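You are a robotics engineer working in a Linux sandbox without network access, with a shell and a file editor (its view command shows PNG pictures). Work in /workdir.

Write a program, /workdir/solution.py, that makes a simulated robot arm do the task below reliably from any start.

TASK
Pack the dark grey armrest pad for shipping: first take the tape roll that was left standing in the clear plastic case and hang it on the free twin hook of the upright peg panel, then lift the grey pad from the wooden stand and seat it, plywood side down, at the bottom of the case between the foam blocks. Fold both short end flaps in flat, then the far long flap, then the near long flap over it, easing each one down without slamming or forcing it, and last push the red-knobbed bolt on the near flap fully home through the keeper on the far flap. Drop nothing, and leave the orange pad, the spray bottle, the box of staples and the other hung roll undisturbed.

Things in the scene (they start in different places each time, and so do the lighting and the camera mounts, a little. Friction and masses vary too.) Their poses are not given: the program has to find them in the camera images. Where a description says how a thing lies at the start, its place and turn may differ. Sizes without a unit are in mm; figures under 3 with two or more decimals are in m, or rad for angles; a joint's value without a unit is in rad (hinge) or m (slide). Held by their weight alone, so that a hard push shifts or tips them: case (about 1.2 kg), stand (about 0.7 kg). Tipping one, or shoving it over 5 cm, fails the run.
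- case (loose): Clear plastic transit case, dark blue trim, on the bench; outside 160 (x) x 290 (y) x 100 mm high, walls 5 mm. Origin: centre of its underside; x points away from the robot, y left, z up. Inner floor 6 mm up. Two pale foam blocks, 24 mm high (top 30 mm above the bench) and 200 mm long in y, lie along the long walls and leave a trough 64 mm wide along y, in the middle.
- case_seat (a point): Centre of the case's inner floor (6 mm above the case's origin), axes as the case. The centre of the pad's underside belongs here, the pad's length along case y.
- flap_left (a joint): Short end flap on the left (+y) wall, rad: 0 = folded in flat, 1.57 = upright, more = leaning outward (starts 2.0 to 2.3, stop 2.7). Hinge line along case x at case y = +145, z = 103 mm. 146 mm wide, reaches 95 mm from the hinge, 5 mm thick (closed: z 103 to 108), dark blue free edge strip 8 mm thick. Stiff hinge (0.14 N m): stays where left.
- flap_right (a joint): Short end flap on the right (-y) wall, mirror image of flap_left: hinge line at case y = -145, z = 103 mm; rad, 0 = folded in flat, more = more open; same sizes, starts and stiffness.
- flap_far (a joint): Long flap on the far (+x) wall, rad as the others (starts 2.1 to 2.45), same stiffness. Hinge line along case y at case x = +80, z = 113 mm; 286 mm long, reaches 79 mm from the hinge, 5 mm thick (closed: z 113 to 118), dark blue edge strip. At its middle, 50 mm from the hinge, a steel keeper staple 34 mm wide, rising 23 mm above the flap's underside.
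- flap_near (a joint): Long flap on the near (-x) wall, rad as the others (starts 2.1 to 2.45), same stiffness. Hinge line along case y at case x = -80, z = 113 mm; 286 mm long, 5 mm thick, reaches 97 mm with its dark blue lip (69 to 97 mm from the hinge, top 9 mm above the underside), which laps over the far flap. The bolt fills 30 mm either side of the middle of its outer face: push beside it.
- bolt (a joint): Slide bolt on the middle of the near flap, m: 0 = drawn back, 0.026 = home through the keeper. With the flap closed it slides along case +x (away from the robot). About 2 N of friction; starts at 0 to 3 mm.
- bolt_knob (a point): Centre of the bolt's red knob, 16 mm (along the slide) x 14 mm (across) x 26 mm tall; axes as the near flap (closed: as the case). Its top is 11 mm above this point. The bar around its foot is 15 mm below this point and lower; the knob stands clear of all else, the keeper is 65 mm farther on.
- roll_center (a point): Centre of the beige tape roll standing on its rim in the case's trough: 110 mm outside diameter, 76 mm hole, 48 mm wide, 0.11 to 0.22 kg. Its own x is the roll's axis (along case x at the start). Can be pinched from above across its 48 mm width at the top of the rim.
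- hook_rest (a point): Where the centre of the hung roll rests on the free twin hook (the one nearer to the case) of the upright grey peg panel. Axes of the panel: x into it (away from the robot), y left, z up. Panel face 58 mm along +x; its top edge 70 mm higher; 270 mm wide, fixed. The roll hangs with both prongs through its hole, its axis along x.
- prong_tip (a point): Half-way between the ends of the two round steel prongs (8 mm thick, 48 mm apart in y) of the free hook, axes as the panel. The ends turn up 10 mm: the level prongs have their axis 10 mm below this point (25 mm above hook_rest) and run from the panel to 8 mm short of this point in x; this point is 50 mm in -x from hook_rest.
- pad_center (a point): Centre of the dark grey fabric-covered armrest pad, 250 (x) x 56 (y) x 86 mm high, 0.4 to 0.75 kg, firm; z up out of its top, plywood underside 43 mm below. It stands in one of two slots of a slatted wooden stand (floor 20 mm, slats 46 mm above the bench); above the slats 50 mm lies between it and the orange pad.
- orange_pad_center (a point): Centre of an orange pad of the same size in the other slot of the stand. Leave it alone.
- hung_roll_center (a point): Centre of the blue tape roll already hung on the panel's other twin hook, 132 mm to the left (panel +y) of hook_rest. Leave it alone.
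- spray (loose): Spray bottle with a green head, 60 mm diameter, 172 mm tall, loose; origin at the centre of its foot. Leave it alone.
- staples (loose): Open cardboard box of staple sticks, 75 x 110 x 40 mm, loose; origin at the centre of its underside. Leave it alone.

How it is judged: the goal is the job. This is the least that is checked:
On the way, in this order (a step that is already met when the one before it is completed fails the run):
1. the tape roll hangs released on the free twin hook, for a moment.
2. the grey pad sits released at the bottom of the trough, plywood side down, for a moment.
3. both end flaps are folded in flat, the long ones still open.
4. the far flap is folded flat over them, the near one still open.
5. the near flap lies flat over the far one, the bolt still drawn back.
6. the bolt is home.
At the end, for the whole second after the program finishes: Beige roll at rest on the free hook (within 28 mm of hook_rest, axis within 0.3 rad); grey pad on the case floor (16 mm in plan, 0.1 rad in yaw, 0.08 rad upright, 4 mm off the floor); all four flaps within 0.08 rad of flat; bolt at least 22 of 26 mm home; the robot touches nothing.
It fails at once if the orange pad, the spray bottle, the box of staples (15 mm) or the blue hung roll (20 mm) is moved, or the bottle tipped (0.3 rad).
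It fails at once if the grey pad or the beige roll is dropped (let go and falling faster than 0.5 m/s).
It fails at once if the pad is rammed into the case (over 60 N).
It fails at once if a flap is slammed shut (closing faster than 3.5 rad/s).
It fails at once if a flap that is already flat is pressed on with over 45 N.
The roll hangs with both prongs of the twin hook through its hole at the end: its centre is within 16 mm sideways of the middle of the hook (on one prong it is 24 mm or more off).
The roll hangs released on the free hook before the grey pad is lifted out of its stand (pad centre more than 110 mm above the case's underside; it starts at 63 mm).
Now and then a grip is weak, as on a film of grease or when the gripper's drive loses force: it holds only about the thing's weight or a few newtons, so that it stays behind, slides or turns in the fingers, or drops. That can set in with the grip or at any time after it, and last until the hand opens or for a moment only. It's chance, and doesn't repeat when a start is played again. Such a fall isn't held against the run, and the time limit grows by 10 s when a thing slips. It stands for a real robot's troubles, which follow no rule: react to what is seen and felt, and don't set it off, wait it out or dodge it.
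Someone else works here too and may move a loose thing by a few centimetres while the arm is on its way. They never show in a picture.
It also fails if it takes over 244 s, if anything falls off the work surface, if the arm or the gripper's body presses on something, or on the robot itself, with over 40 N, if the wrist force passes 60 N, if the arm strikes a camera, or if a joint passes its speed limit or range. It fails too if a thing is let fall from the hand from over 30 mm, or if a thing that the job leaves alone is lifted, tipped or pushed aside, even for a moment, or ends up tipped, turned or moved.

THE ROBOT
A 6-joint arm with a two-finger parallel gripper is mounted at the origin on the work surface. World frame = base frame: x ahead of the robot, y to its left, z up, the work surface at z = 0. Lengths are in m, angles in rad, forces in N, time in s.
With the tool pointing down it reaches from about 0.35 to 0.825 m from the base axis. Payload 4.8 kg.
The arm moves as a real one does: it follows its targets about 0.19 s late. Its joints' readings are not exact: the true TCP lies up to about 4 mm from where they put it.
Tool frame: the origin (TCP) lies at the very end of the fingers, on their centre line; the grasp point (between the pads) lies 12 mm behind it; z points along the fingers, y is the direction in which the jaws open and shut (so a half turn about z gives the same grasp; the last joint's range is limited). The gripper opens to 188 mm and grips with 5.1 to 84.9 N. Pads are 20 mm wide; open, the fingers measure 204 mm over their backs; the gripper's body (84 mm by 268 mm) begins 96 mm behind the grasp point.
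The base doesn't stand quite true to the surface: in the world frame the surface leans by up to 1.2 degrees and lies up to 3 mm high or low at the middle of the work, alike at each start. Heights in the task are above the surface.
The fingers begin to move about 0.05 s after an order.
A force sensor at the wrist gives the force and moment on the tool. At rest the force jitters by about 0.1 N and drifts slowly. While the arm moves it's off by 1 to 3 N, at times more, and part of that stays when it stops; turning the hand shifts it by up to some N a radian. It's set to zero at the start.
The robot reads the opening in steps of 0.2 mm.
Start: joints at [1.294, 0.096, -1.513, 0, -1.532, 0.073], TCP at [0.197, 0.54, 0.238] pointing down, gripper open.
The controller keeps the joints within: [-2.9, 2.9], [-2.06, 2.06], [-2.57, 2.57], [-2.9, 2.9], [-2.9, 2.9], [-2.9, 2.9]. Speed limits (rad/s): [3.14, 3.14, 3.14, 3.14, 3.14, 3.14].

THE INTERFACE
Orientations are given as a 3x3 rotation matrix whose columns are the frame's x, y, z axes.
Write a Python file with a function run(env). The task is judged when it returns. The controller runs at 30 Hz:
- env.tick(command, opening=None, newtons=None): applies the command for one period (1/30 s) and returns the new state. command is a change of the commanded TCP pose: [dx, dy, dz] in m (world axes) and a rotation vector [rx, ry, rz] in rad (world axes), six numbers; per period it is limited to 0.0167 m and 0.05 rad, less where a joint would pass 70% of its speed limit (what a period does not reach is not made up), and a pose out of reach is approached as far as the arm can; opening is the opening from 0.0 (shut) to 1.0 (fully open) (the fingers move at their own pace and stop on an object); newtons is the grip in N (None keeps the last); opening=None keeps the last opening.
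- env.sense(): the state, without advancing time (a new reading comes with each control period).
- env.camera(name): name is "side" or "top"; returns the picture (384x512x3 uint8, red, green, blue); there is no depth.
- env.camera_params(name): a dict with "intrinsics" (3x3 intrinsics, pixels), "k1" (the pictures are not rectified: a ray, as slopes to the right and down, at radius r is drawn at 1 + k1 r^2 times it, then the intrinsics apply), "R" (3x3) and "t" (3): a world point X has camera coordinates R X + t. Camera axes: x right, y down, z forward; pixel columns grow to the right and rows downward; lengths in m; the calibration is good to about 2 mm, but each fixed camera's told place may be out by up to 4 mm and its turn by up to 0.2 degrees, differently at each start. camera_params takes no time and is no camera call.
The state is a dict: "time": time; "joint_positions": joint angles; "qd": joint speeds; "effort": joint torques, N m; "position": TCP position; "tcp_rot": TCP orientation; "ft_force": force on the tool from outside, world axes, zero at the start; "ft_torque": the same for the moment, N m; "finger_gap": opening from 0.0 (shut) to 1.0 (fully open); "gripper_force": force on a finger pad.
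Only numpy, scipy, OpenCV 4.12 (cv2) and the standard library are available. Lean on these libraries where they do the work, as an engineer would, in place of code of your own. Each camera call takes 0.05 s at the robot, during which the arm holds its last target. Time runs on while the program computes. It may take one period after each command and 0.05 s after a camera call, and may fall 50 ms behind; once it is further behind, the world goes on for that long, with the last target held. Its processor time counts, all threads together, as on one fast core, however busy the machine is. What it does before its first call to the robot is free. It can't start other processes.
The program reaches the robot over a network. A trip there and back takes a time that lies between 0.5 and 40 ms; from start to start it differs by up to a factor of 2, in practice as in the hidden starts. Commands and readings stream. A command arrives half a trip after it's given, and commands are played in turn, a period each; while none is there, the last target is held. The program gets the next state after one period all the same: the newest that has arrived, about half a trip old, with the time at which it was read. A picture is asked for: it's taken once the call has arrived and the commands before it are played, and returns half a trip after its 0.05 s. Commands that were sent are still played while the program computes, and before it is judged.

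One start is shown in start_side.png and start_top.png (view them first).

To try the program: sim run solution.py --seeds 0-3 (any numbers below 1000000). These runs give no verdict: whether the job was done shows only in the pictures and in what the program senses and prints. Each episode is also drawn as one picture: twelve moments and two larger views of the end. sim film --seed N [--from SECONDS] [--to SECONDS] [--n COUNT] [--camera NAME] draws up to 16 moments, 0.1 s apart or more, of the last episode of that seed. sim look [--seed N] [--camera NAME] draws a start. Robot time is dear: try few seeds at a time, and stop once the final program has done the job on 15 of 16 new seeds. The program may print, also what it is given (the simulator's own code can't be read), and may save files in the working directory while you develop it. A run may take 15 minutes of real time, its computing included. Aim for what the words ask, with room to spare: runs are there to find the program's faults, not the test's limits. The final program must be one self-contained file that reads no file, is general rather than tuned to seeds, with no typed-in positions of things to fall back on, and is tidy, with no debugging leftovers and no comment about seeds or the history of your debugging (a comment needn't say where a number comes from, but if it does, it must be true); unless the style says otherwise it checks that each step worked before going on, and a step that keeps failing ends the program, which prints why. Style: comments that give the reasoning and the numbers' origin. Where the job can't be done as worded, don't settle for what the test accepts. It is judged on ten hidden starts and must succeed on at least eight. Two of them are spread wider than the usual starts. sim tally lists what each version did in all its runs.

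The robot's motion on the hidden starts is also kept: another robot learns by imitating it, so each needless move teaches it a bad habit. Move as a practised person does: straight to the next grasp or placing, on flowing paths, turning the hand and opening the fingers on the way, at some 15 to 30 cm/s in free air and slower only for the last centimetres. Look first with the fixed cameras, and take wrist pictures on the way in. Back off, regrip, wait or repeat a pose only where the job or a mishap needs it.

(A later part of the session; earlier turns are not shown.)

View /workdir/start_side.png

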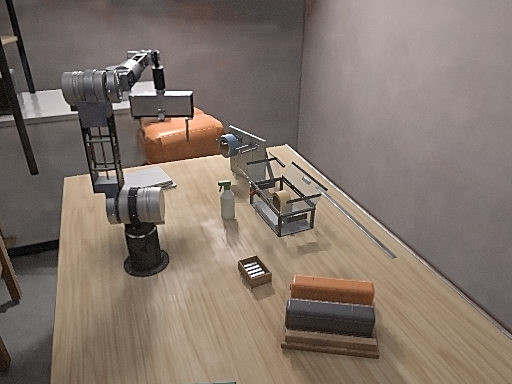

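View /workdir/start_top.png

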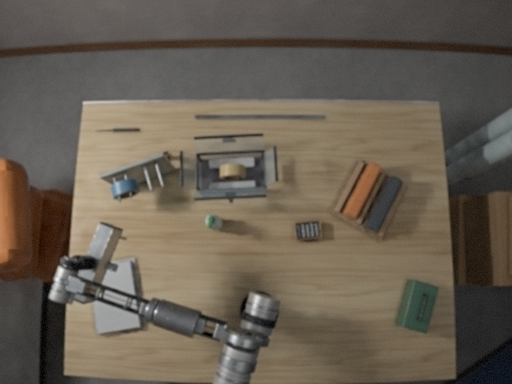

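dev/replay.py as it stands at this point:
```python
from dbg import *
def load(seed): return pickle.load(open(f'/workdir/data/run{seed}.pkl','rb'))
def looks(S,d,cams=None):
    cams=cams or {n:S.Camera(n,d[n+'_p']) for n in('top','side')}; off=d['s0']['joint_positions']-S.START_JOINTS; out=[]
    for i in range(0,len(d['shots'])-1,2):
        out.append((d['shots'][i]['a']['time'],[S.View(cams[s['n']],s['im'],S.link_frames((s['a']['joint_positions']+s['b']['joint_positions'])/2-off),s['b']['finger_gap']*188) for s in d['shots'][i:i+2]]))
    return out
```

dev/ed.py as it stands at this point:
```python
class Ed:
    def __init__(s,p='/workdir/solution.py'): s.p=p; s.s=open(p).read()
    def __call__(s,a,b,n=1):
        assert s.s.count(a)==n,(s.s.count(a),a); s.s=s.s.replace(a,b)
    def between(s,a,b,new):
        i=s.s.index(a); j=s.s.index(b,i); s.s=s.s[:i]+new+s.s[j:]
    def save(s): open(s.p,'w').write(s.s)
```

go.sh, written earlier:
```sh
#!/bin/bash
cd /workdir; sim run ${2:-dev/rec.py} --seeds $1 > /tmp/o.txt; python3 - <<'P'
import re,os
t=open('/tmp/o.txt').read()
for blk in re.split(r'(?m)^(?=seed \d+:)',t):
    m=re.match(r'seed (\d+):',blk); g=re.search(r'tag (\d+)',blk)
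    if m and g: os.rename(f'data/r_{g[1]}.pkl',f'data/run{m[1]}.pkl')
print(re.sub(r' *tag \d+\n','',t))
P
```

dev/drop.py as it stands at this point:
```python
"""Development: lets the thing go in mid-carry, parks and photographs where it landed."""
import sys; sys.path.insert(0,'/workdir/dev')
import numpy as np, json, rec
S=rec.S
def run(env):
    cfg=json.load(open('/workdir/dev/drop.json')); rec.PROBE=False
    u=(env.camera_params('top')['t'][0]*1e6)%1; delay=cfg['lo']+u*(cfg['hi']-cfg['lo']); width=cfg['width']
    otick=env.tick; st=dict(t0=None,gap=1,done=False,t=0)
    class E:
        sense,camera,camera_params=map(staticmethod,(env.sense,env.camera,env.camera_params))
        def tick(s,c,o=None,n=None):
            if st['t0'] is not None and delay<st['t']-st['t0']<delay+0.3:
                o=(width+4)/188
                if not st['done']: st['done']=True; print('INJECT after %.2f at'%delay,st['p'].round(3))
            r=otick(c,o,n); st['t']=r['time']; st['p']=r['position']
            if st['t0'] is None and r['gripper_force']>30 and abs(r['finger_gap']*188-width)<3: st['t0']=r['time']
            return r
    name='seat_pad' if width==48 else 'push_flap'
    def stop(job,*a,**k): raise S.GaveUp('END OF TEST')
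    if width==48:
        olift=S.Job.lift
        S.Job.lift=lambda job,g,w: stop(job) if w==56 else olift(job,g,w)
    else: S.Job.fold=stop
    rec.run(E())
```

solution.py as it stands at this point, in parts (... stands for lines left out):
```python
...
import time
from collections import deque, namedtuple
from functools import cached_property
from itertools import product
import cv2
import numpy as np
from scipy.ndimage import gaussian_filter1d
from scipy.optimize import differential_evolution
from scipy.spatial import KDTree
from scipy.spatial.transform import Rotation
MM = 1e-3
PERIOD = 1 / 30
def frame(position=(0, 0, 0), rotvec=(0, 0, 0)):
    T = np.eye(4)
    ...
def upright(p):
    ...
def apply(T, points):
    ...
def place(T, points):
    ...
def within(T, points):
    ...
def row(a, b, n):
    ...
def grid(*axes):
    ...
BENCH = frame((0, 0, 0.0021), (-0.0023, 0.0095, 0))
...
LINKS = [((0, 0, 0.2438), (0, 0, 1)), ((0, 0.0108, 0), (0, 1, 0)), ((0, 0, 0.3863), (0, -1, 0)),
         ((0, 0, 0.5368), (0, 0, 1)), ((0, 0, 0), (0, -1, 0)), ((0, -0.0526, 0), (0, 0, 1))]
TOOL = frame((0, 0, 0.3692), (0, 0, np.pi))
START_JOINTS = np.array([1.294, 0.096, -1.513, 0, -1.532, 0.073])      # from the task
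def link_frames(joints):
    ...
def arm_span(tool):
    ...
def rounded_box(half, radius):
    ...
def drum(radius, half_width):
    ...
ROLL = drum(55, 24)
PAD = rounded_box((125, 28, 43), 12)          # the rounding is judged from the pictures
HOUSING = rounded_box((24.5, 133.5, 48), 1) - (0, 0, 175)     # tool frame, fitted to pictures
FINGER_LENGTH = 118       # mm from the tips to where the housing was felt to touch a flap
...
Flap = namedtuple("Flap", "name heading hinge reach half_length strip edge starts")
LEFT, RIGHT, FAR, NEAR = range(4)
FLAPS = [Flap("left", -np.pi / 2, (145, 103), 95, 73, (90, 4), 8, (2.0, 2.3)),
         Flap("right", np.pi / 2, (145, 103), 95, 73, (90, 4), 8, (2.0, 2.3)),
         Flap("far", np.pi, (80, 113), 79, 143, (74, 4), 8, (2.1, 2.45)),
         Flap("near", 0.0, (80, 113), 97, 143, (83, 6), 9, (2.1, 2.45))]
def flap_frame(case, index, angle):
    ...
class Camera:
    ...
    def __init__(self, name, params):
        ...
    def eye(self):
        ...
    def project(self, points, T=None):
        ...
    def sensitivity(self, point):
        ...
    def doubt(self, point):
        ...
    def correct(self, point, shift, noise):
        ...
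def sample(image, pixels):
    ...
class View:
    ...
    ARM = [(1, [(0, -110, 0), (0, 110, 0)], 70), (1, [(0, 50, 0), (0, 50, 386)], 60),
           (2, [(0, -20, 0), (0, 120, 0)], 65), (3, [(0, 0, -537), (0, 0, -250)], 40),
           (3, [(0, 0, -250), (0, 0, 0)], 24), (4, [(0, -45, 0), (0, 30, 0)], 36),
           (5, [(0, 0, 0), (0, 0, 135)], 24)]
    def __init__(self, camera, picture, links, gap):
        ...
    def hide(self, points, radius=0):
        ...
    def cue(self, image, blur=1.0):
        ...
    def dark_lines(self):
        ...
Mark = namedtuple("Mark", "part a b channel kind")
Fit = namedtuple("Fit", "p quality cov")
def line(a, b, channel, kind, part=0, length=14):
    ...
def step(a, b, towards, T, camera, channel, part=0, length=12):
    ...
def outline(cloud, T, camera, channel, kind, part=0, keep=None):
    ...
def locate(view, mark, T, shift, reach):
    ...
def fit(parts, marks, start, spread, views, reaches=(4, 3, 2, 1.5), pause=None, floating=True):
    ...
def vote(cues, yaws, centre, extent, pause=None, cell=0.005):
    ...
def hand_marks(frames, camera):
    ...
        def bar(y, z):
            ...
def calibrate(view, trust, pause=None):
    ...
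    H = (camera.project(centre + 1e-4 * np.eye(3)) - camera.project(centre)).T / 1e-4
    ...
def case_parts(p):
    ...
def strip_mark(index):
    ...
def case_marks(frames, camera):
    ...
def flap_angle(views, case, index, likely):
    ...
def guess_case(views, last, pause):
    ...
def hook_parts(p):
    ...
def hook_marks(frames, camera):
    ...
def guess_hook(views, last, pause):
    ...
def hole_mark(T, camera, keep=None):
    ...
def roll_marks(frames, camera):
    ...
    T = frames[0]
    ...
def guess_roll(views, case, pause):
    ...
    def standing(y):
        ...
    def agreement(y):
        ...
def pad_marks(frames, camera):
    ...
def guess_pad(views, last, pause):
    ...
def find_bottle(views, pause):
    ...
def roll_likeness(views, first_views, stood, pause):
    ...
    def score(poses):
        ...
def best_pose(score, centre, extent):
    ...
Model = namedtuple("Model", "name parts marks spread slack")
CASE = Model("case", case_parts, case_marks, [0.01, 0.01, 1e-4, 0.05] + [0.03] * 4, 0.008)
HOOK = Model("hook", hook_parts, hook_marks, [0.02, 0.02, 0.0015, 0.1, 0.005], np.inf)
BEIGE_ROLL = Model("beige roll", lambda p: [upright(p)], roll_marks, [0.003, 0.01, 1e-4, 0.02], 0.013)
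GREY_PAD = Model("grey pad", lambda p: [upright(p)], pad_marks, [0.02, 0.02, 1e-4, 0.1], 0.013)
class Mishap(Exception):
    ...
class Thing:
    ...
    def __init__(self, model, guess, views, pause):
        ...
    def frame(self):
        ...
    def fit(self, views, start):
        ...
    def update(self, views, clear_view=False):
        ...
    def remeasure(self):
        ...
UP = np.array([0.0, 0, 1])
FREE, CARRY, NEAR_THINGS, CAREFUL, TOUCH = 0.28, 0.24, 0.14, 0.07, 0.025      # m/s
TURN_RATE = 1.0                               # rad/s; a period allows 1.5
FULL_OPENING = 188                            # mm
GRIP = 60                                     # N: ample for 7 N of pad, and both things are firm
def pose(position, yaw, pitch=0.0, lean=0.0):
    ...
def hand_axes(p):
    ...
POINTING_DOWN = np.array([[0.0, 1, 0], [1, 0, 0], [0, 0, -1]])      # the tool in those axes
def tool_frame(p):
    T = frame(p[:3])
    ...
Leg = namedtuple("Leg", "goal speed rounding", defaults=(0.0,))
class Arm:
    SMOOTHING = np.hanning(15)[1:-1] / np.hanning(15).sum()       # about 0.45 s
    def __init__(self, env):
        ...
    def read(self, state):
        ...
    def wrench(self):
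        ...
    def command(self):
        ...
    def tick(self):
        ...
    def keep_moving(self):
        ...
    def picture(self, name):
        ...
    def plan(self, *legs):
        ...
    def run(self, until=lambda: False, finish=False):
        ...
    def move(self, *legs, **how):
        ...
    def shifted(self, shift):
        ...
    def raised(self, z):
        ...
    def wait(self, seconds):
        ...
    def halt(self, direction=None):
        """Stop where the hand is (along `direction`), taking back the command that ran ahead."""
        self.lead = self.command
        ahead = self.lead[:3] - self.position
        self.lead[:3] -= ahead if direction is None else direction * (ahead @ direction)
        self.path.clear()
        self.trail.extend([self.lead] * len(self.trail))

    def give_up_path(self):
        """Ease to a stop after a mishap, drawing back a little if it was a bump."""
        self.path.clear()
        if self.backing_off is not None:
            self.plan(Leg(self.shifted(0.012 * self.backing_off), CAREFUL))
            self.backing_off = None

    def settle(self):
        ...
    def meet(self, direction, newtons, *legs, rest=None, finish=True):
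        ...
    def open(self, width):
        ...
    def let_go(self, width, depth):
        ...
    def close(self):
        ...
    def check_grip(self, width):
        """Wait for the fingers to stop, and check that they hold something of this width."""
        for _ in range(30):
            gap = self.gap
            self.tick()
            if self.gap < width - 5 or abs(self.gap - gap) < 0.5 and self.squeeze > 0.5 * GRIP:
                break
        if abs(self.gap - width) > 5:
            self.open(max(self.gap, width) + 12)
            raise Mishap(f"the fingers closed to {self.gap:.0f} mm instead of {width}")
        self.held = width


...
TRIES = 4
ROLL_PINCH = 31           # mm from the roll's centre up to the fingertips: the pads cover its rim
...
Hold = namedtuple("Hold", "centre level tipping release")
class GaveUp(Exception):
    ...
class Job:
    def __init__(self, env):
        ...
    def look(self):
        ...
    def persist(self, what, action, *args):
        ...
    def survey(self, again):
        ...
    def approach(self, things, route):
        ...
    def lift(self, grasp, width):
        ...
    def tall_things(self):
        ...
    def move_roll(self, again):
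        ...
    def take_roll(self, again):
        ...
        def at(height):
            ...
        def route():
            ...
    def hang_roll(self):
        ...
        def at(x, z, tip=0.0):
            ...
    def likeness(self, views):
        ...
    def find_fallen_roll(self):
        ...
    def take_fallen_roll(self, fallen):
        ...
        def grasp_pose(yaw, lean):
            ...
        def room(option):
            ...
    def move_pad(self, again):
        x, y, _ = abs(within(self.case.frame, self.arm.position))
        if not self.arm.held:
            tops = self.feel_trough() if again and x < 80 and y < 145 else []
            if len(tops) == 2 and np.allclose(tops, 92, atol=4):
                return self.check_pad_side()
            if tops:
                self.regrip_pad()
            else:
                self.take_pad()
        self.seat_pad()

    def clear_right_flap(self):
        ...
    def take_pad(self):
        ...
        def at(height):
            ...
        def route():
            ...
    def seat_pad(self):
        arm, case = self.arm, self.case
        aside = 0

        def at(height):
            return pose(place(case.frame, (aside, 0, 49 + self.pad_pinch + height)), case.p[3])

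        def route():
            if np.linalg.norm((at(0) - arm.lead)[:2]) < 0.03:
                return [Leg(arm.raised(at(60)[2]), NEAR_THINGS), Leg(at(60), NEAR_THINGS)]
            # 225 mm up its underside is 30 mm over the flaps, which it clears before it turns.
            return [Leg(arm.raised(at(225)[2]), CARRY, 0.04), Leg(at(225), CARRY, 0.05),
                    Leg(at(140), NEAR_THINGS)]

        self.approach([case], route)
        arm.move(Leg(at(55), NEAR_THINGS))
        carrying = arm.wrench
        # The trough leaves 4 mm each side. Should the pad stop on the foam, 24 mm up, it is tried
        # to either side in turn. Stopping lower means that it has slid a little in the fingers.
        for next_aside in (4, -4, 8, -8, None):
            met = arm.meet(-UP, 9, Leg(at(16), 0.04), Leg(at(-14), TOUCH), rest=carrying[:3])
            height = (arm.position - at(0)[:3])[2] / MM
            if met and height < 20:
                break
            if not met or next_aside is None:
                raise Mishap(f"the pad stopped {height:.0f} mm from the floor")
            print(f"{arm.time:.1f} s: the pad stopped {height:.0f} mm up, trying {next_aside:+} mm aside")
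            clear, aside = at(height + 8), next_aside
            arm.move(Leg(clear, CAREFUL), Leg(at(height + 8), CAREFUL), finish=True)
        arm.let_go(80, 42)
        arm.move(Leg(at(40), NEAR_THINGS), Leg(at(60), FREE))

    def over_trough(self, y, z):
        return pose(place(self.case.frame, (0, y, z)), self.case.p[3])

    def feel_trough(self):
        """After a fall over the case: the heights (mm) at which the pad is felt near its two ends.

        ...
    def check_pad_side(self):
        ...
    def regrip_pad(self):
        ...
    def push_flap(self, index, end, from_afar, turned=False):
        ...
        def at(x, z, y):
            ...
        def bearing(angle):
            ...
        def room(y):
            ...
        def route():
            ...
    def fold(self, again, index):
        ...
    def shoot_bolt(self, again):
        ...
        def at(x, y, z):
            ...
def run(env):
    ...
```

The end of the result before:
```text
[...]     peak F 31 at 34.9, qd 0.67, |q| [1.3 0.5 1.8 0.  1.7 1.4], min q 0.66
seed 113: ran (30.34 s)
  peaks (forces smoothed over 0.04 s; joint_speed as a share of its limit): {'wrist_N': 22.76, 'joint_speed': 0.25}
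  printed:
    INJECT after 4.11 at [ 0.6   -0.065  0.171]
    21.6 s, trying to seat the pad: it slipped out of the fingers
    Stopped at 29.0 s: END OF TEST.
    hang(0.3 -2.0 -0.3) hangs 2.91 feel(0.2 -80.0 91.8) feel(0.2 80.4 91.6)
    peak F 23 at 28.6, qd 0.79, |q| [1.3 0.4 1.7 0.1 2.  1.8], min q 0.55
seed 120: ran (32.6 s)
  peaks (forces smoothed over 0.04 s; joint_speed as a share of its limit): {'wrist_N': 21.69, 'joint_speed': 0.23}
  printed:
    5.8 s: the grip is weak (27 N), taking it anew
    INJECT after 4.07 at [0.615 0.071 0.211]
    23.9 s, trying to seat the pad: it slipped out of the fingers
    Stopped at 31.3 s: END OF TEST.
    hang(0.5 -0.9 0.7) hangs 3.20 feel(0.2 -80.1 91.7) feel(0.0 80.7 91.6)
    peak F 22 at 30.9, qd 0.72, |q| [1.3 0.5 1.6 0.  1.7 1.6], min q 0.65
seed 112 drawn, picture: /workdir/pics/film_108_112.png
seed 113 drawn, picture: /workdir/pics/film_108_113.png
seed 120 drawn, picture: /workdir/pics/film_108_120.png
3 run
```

```bash
cd /workdir/dev && python3 - <<'E'
from replay import *
S=module('/workdir/solution.py'); d=load(112); case=S.upright([e for e in d['ev'] if e[1]=='case'][6][2][0]); off=d['s0']['joint_positions']-S.START_JOINTS
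for l in d['log'][::2]:
    if 33.4<l['time']<35.2 or 47.6<l['time']: print('%.2f'%l['time'],S.within(case,S.link_frames(l['joint_positions']-off)[-1][:3,3]).round(),l['ft_force'].round(0),l['ft_torque'].round(1),'%.1f %.0f'%(l['finger_gap']*188,l['gripper_force']),round(l['o']*188))
E
cd ..; sim film --seed 112 --from 32 --to 37 --n 4 --camera side
```

View /workdir/pics/film_108_112.png

```text
33.46 [-1.  0. 75.] [-0.  0. -0.] [ 0. -0.  0.] 120.1 0 120
33.52 [-1.  0. 73.] [ 0. -0.  0.] [-0. -0.  0.] 120.1 0 120
33.59 [-1.  0. 73.] [ 0. -0.  0.] [ 0. -0.  0.] 120.1 0 120
33.66 [-1.  0. 72.] [ 0. -0.  0.] [ 0. -0. -0.] 120.1 0 120
33.73 [-1.  0. 72.] [-0. -0.  0.] [ 0. -0.  0.] 120.1 0 120
33.79 [-1.  0. 72.] [ 0. -0.  0.] [-0. -0. -0.] 120.1 0 120
33.86 [-1.  0. 72.] [0. 0. 0.] [ 0. -0.  0.] 120.1 0 120
33.92 [-1.  0. 72.] [-0. -0.  0.] [ 0. -0. -0.] 120.1 0 0
33.99 [-1.  0. 72.] [ 0. -0.  0.] [ 0. -0.  0.] 117.3 0 0
34.06 [-1.  0. 72.] [0. 0. 0.] [ 0. -0.  0.] 105.0 0 0
34.12 [-1.  0. 72.] [ 0. -0.  0.] [ 0. -0.  0.] 90.0 0 0
34.19 [ 3.  1. 72.] [ 7.  1. -2.] [ 0.  -0.8 -0. ] 74.1 0 0
34.26 [ 7.  0. 74.] [12. -0.  5.] [ 0.2 -2.6  0.1] 58.0 5 0
34.33 [ 5. -1. 74.] [ 2. -1. 14.] [-0.  -0.2 -0. ] 45.5 48 0
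34.39 [ 5. -1. 75.] [ 3. -1. 15.] [-0.1 -0.  -0. ] 44.0 50 0
34.46 [ 6. -1. 75.] [ 2. -1. 14.] [-0.2  0.2 -0. ] 42.5 49 0
34.52 [ 6. -1. 75.] [ 1. -2. 14.] [-0.2  0.5  0. ] 42.5 48 0
34.59 [ 6. -1. 75.] [-2. -2. 16.] [-0.3  1.3 -0. ] 42.5 49 0
34.66 [ 7. -1. 75.] [-4. -2. 18.] [-0.4  2.3  0. ] 42.5 51 0
34.73 [ 8. -1. 74.] [-7. -3. 20.] [-0.5  3.3 -0. ] 42.5 53 0
34.79 [ 9. -1. 74.] [-8. -2. 22.] [-0.2  3.7 -0. ] 42.1 54 0
34.86 [ 9. -1. 74.] [-15.  -1.  25.] [-0.2  4.6 -0. ] 42.1 51 0
34.92 [ 9. -1. 74.] [-14.  -2.  23.] [-0.2  4.4 -0. ] 42.1 50 0
34.99 [ 9. -1. 74.] [-7. -1. 18.] [-0.   2.7 -0. ] 42.1 49 0
35.06 [ 9. -1. 74.] [-3. -0. 17.] [0.1 1.9 0. ] 42.1 50 0
35.12 [ 8. -1. 74.] [-1.  0. 15.] [0.2 1.2 0. ] 42.1 49 0
35.19 [ 8. -1. 75.] [ 1. -1. 13.] [-0.1  0.3  0. ] 41.9 48 0
47.61 [-9. -2. 75.] [ 0.  0. -0.] [ 0. -0.  0.] 120.1 0 120
47.67 [-9. -2. 73.] [ 0. -1.  0.] [-0. -0. -0.] 120.1 0 120
47.74 [-9. -2. 73.] [ 0. -0. -0.] [-0. -0.  0.] 120.1 0 120
47.81 [-9. -2. 72.] [ 1. -0. -0.] [ 0. -0.  0.] 120.1 0 120
47.88 [-9. -2. 72.] [ 1.  0. -0.] [ 0. -0.  0.] 120.1 0 120
47.94 [-9. -2. 72.] [ 1. -0. -0.] [ 0. -0.  0.] 120.1 0 120
48.01 [-9. -2. 72.] [1. 0. 0.] [ 0. -0.  0.] 120.1 0 120
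48.08 [-9. -2. 72.] [ 1. -0.  0.] [ 0. -0.  0.] 120.1 0 0
48.14 [-9. -2. 72.] [ 1. -0.  0.] [ 0. -0.  0.] 117.3 0 0
48.21 [-9. -2. 72.] [ 1. -0.  0.] [ 0. -0.  0.] 105.0 0 0
48.27 [-6. -2. 72.] [ 1. -1.  1.] [-0.2 -0.2 -0. ] 90.0 0 0
48.34 [-4. -2. 73.] [ 4. -1.  5.] [-0.2 -0.9  0. ] 74.1 2 0
48.41 [-3. -2. 72.] [12. -0.  1.] [-0.1 -2.3  0. ] 58.0 4 0
48.48 [-4. -3. 74.] [ 4. -0. 16.] [-0.  -0.3 -0. ] 50.9 49 0
picture: /workdir/pics/part_3_112.png
```

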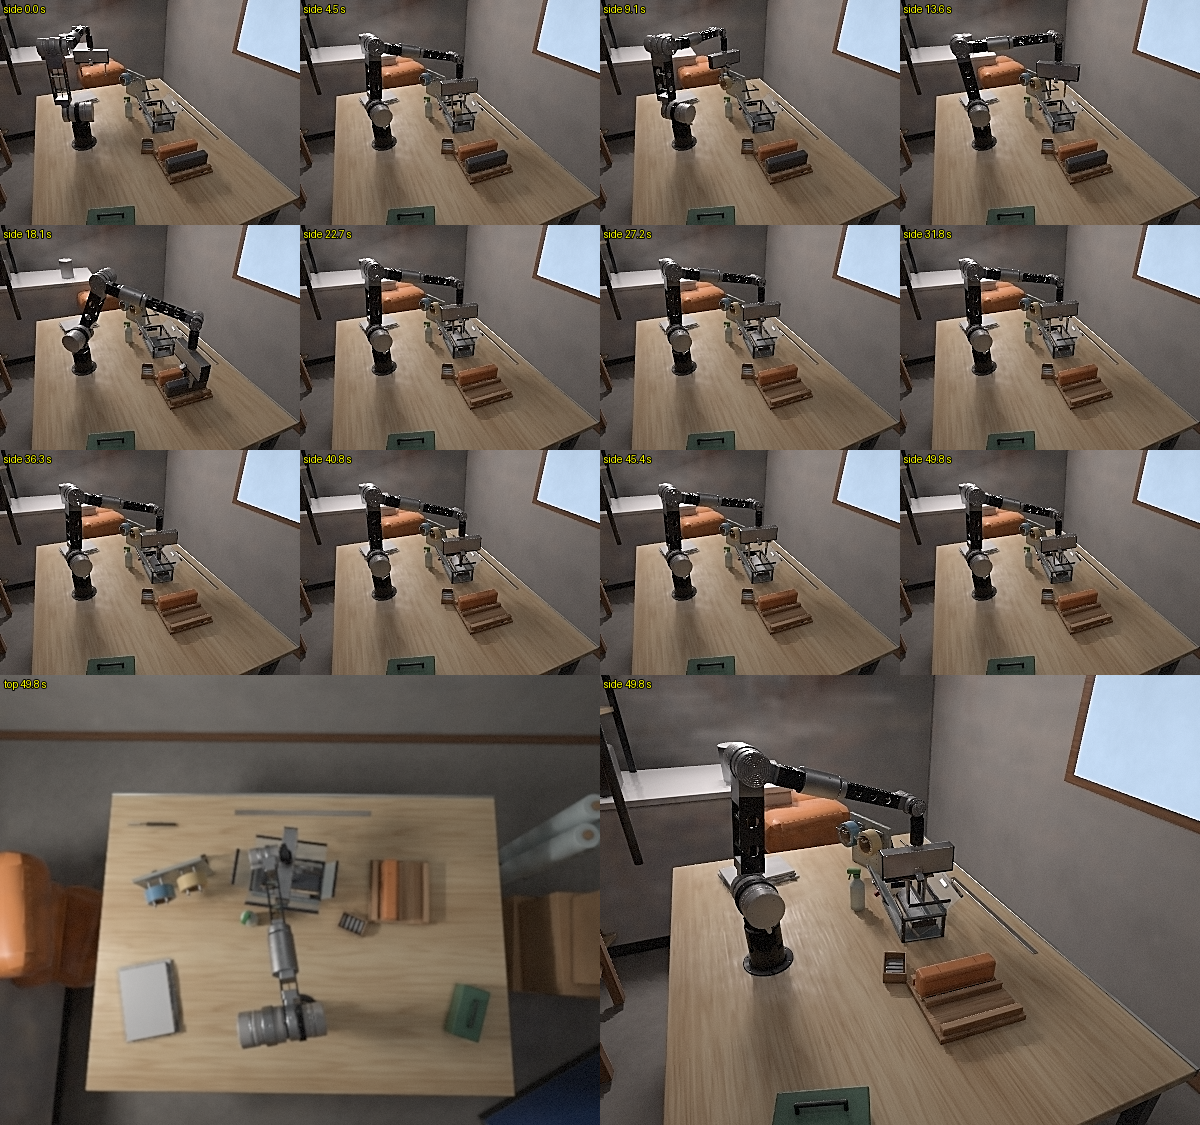

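```bash
cd /workdir/dev && python3 - <<'E'
from ed import Ed
e=Ed()
e.between("        # The trough leaves 4 mm each side.","    def over_trough",'''        # The trough leaves 4 mm each side. Should the pad stop on the foam, 24 mm up, it is tried
        # to either side in turn. Stopping lower means that it has slid a little in the fingers.
        for next_aside in (4, -4, 0, None):
            met = arm.meet(-UP, 9, Leg(at(16), 0.04), Leg(at(-14), TOUCH), rest=carrying[:3])
            height = (arm.position - at(0)[:3])[2] / MM
            if not met:
                raise Mishap("the pad did not meet the floor")
            if height < 20 or next_aside is None:
                break
            print(f"{arm.time:.1f} s: the pad stopped {height:.0f} mm up, trying {next_aside:+} mm aside")
            clear, aside = at(height + 8), next_aside
            arm.move(Leg(clear, CAREFUL), Leg(at(height + 8), CAREFUL), finish=True)
        if height > 40:                       # farther than it can slide and still be held
            raise Mishap(f"the pad stopped {height:.0f} mm from the floor")
        arm.let_go(80, 42)
        if height >= 20:
            raise Mishap("the pad is on the foam or has slid far in the fingers")
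        arm.move(Leg(at(40), NEAR_THINGS), Leg(at(60), FREE))

''')
e('''            if len(tops) == 2 and np.allclose(tops, 92, atol=4):
                return self.check_pad_side()
            if tops:
                self.regrip_pad()
            else:
                self.take_pad()
''','''            if not tops:
                self.take_pad()
            elif len(tops) < 2 or min(tops) < 88:         # seated, its top is 92 mm up
                raise GaveUp("the pad has toppled over in the case, where it cannot be gripped")
            elif max(tops) > 96:
                self.regrip_pad()
            else:
                return self.check_pad_side()
''')
e('''        self.path.clear()
        if self.backing_off is not None:
''','''        self.path.clear()
        if not self.held and self.squeeze > 0.5 * GRIP and self.gap > 5:
            self.open(self.gap + 20)          # the fingers have caught something by a corner
        if self.backing_off is not None:
''')
e("            self.open(max(self.gap, width) + 12)\n","            self.open(max(self.gap, width) + 12)\n")
e.save()
E
cat > foam.py <<'E'
"""Development: misplaces the case (first seating) or the hook (first hanging) on purpose."""
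import sys; sys.path.insert(0,'/workdir/dev')
import numpy as np, rec, json
S=rec.S
def run(env):
    cfg=json.load(open('/workdir/dev/foam.json')); sg=1 if (env.camera_params('top')['t'][0]*1e6)%1<.5 else -1
    oseat,ohang=S.Job.seat_pad,S.Job.hang_roll; n=[0]; print('sign',sg)
    def seat(job):
        n[0]+=1
        if n[0]>1: return oseat(job)
        d=job.case.frame[:3,0]*cfg['case']*1e-3*sg; job.case.p[:3]+=d; up=job.case.update; job.case.update=lambda *a,**k:0
        try: oseat(job)
        finally: job.case.p[:3]-=d; job.case.update=up
    def hang(job):
        d=job.hook.frame[:3,1]*cfg['hook']*1e-3*sg; job.hook.p[:3]+=d
        try: ohang(job)
        finally: job.hook.p[:3]-=d
    def stop(job,*a,**k): raise S.GaveUp('END OF TEST')
    S.Job.seat_pad,S.Job.hang_roll,S.Job.fold=seat,hang,stop
    rec.run(env)
E
cd ..; echo '{"lo":4.3,"hi":5.2,"width":56}' > dev/drop.json; dev/go.sh 127 dev/drop.py; echo '{"case":12,"hook":14}' > dev/foam.json; dev/go.sh 131,132 dev/foam.py;
```

```text
seed 127: ran (35.75 s)
  peaks (forces smoothed over 0.04 s; joint_speed as a share of its limit): {'wrist_N': 22.0, 'joint_speed': 0.25}
  printed:
    INJECT after 4.85 at [ 0.584 -0.021  0.098]
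    22.1 s: the pad stopped 29 mm up, trying +4 mm aside
    23.6 s: the pad stopped 28 mm up, trying -4 mm aside
    25.2 s: the pad stopped 28 mm up, trying +0 mm aside
    26.8 s, trying to seat the pad: the pad is on the foam or has slid far in the fingers
    Stopped at 34.4 s: END OF TEST.
    hang(0.6 -1.5 -0.5) hangs 3.33 seat(0.8 -0.7 29.4) seat(5.0 -0.7 27.8) seat(-2.8 -0.7 27.6) seat(2.4 -0.3 27.7) feel(0.2 -80.1 91.7) feel(0.1 80.5 91.7)
    peak F 22 at 30.9, qd 0.78, |q| [1.3 0.4 1.7 0.2 2.  1.8], min q 0.64
seed 127 drawn, picture: /workdir/pics/film_109_127.png
1 run

seed 131: ran (37.93 s)
  peaks (forces smoothed over 0.04 s; joint_speed as a share of its limit): {'wrist_N': 20.06, 'joint_speed': 0.22}
  printed:
    sign -1
    23.8 s: the pad stopped 24 mm up, trying +4 mm aside
    25.3 s: the pad stopped 24 mm up, trying -4 mm aside
    26.8 s: the pad stopped 24 mm up, trying +0 mm aside
    28.4 s, trying to seat the pad: the pad is on the foam or has slid far in the fingers
    Stopped at 36.6 s: the pad has toppled over in the case, where it cannot be gripped.
    hang(3.2 2.0 14.3) hangs 2.83 seat(0.3 -0.2 23.6) seat(6.6 -0.3 23.7) seat(-3.0 -0.5 23.7) seat(2.4 -0.3 23.7) feel(0.3 -80.4 80.1) feel(0.2 79.9 79.3)
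    peak F 21 at 27.0, qd 0.70, |q| [1.3 0.3 1.7 0.  1.7 1.7], min q 0.62
seed 132: ran (26.21 s)
  peaks (forces smoothed over 0.04 s; joint_speed as a share of its limit): {'wrist_N': 14.05, 'joint_speed': 0.24}
  printed:
    sign -1
    22.1 s: the pad stopped 24 mm up, trying +4 mm aside
    Stopped at 24.9 s: END OF TEST.
    hang(2.3 2.6 13.7) hangs 2.60 seat(0.2 -0.5 23.7) seat(6.6 -0.4 -0.2)
    peak F 14 at 22.2, qd 0.77, |q| [1.3 0.5 1.7 0.  1.7 1.8], min q 0.69
seed 131 drawn, picture: /workdir/pics/film_111_131.png
seed 132 drawn, picture: /workdir/pics/film_111_132.png
2 run
```

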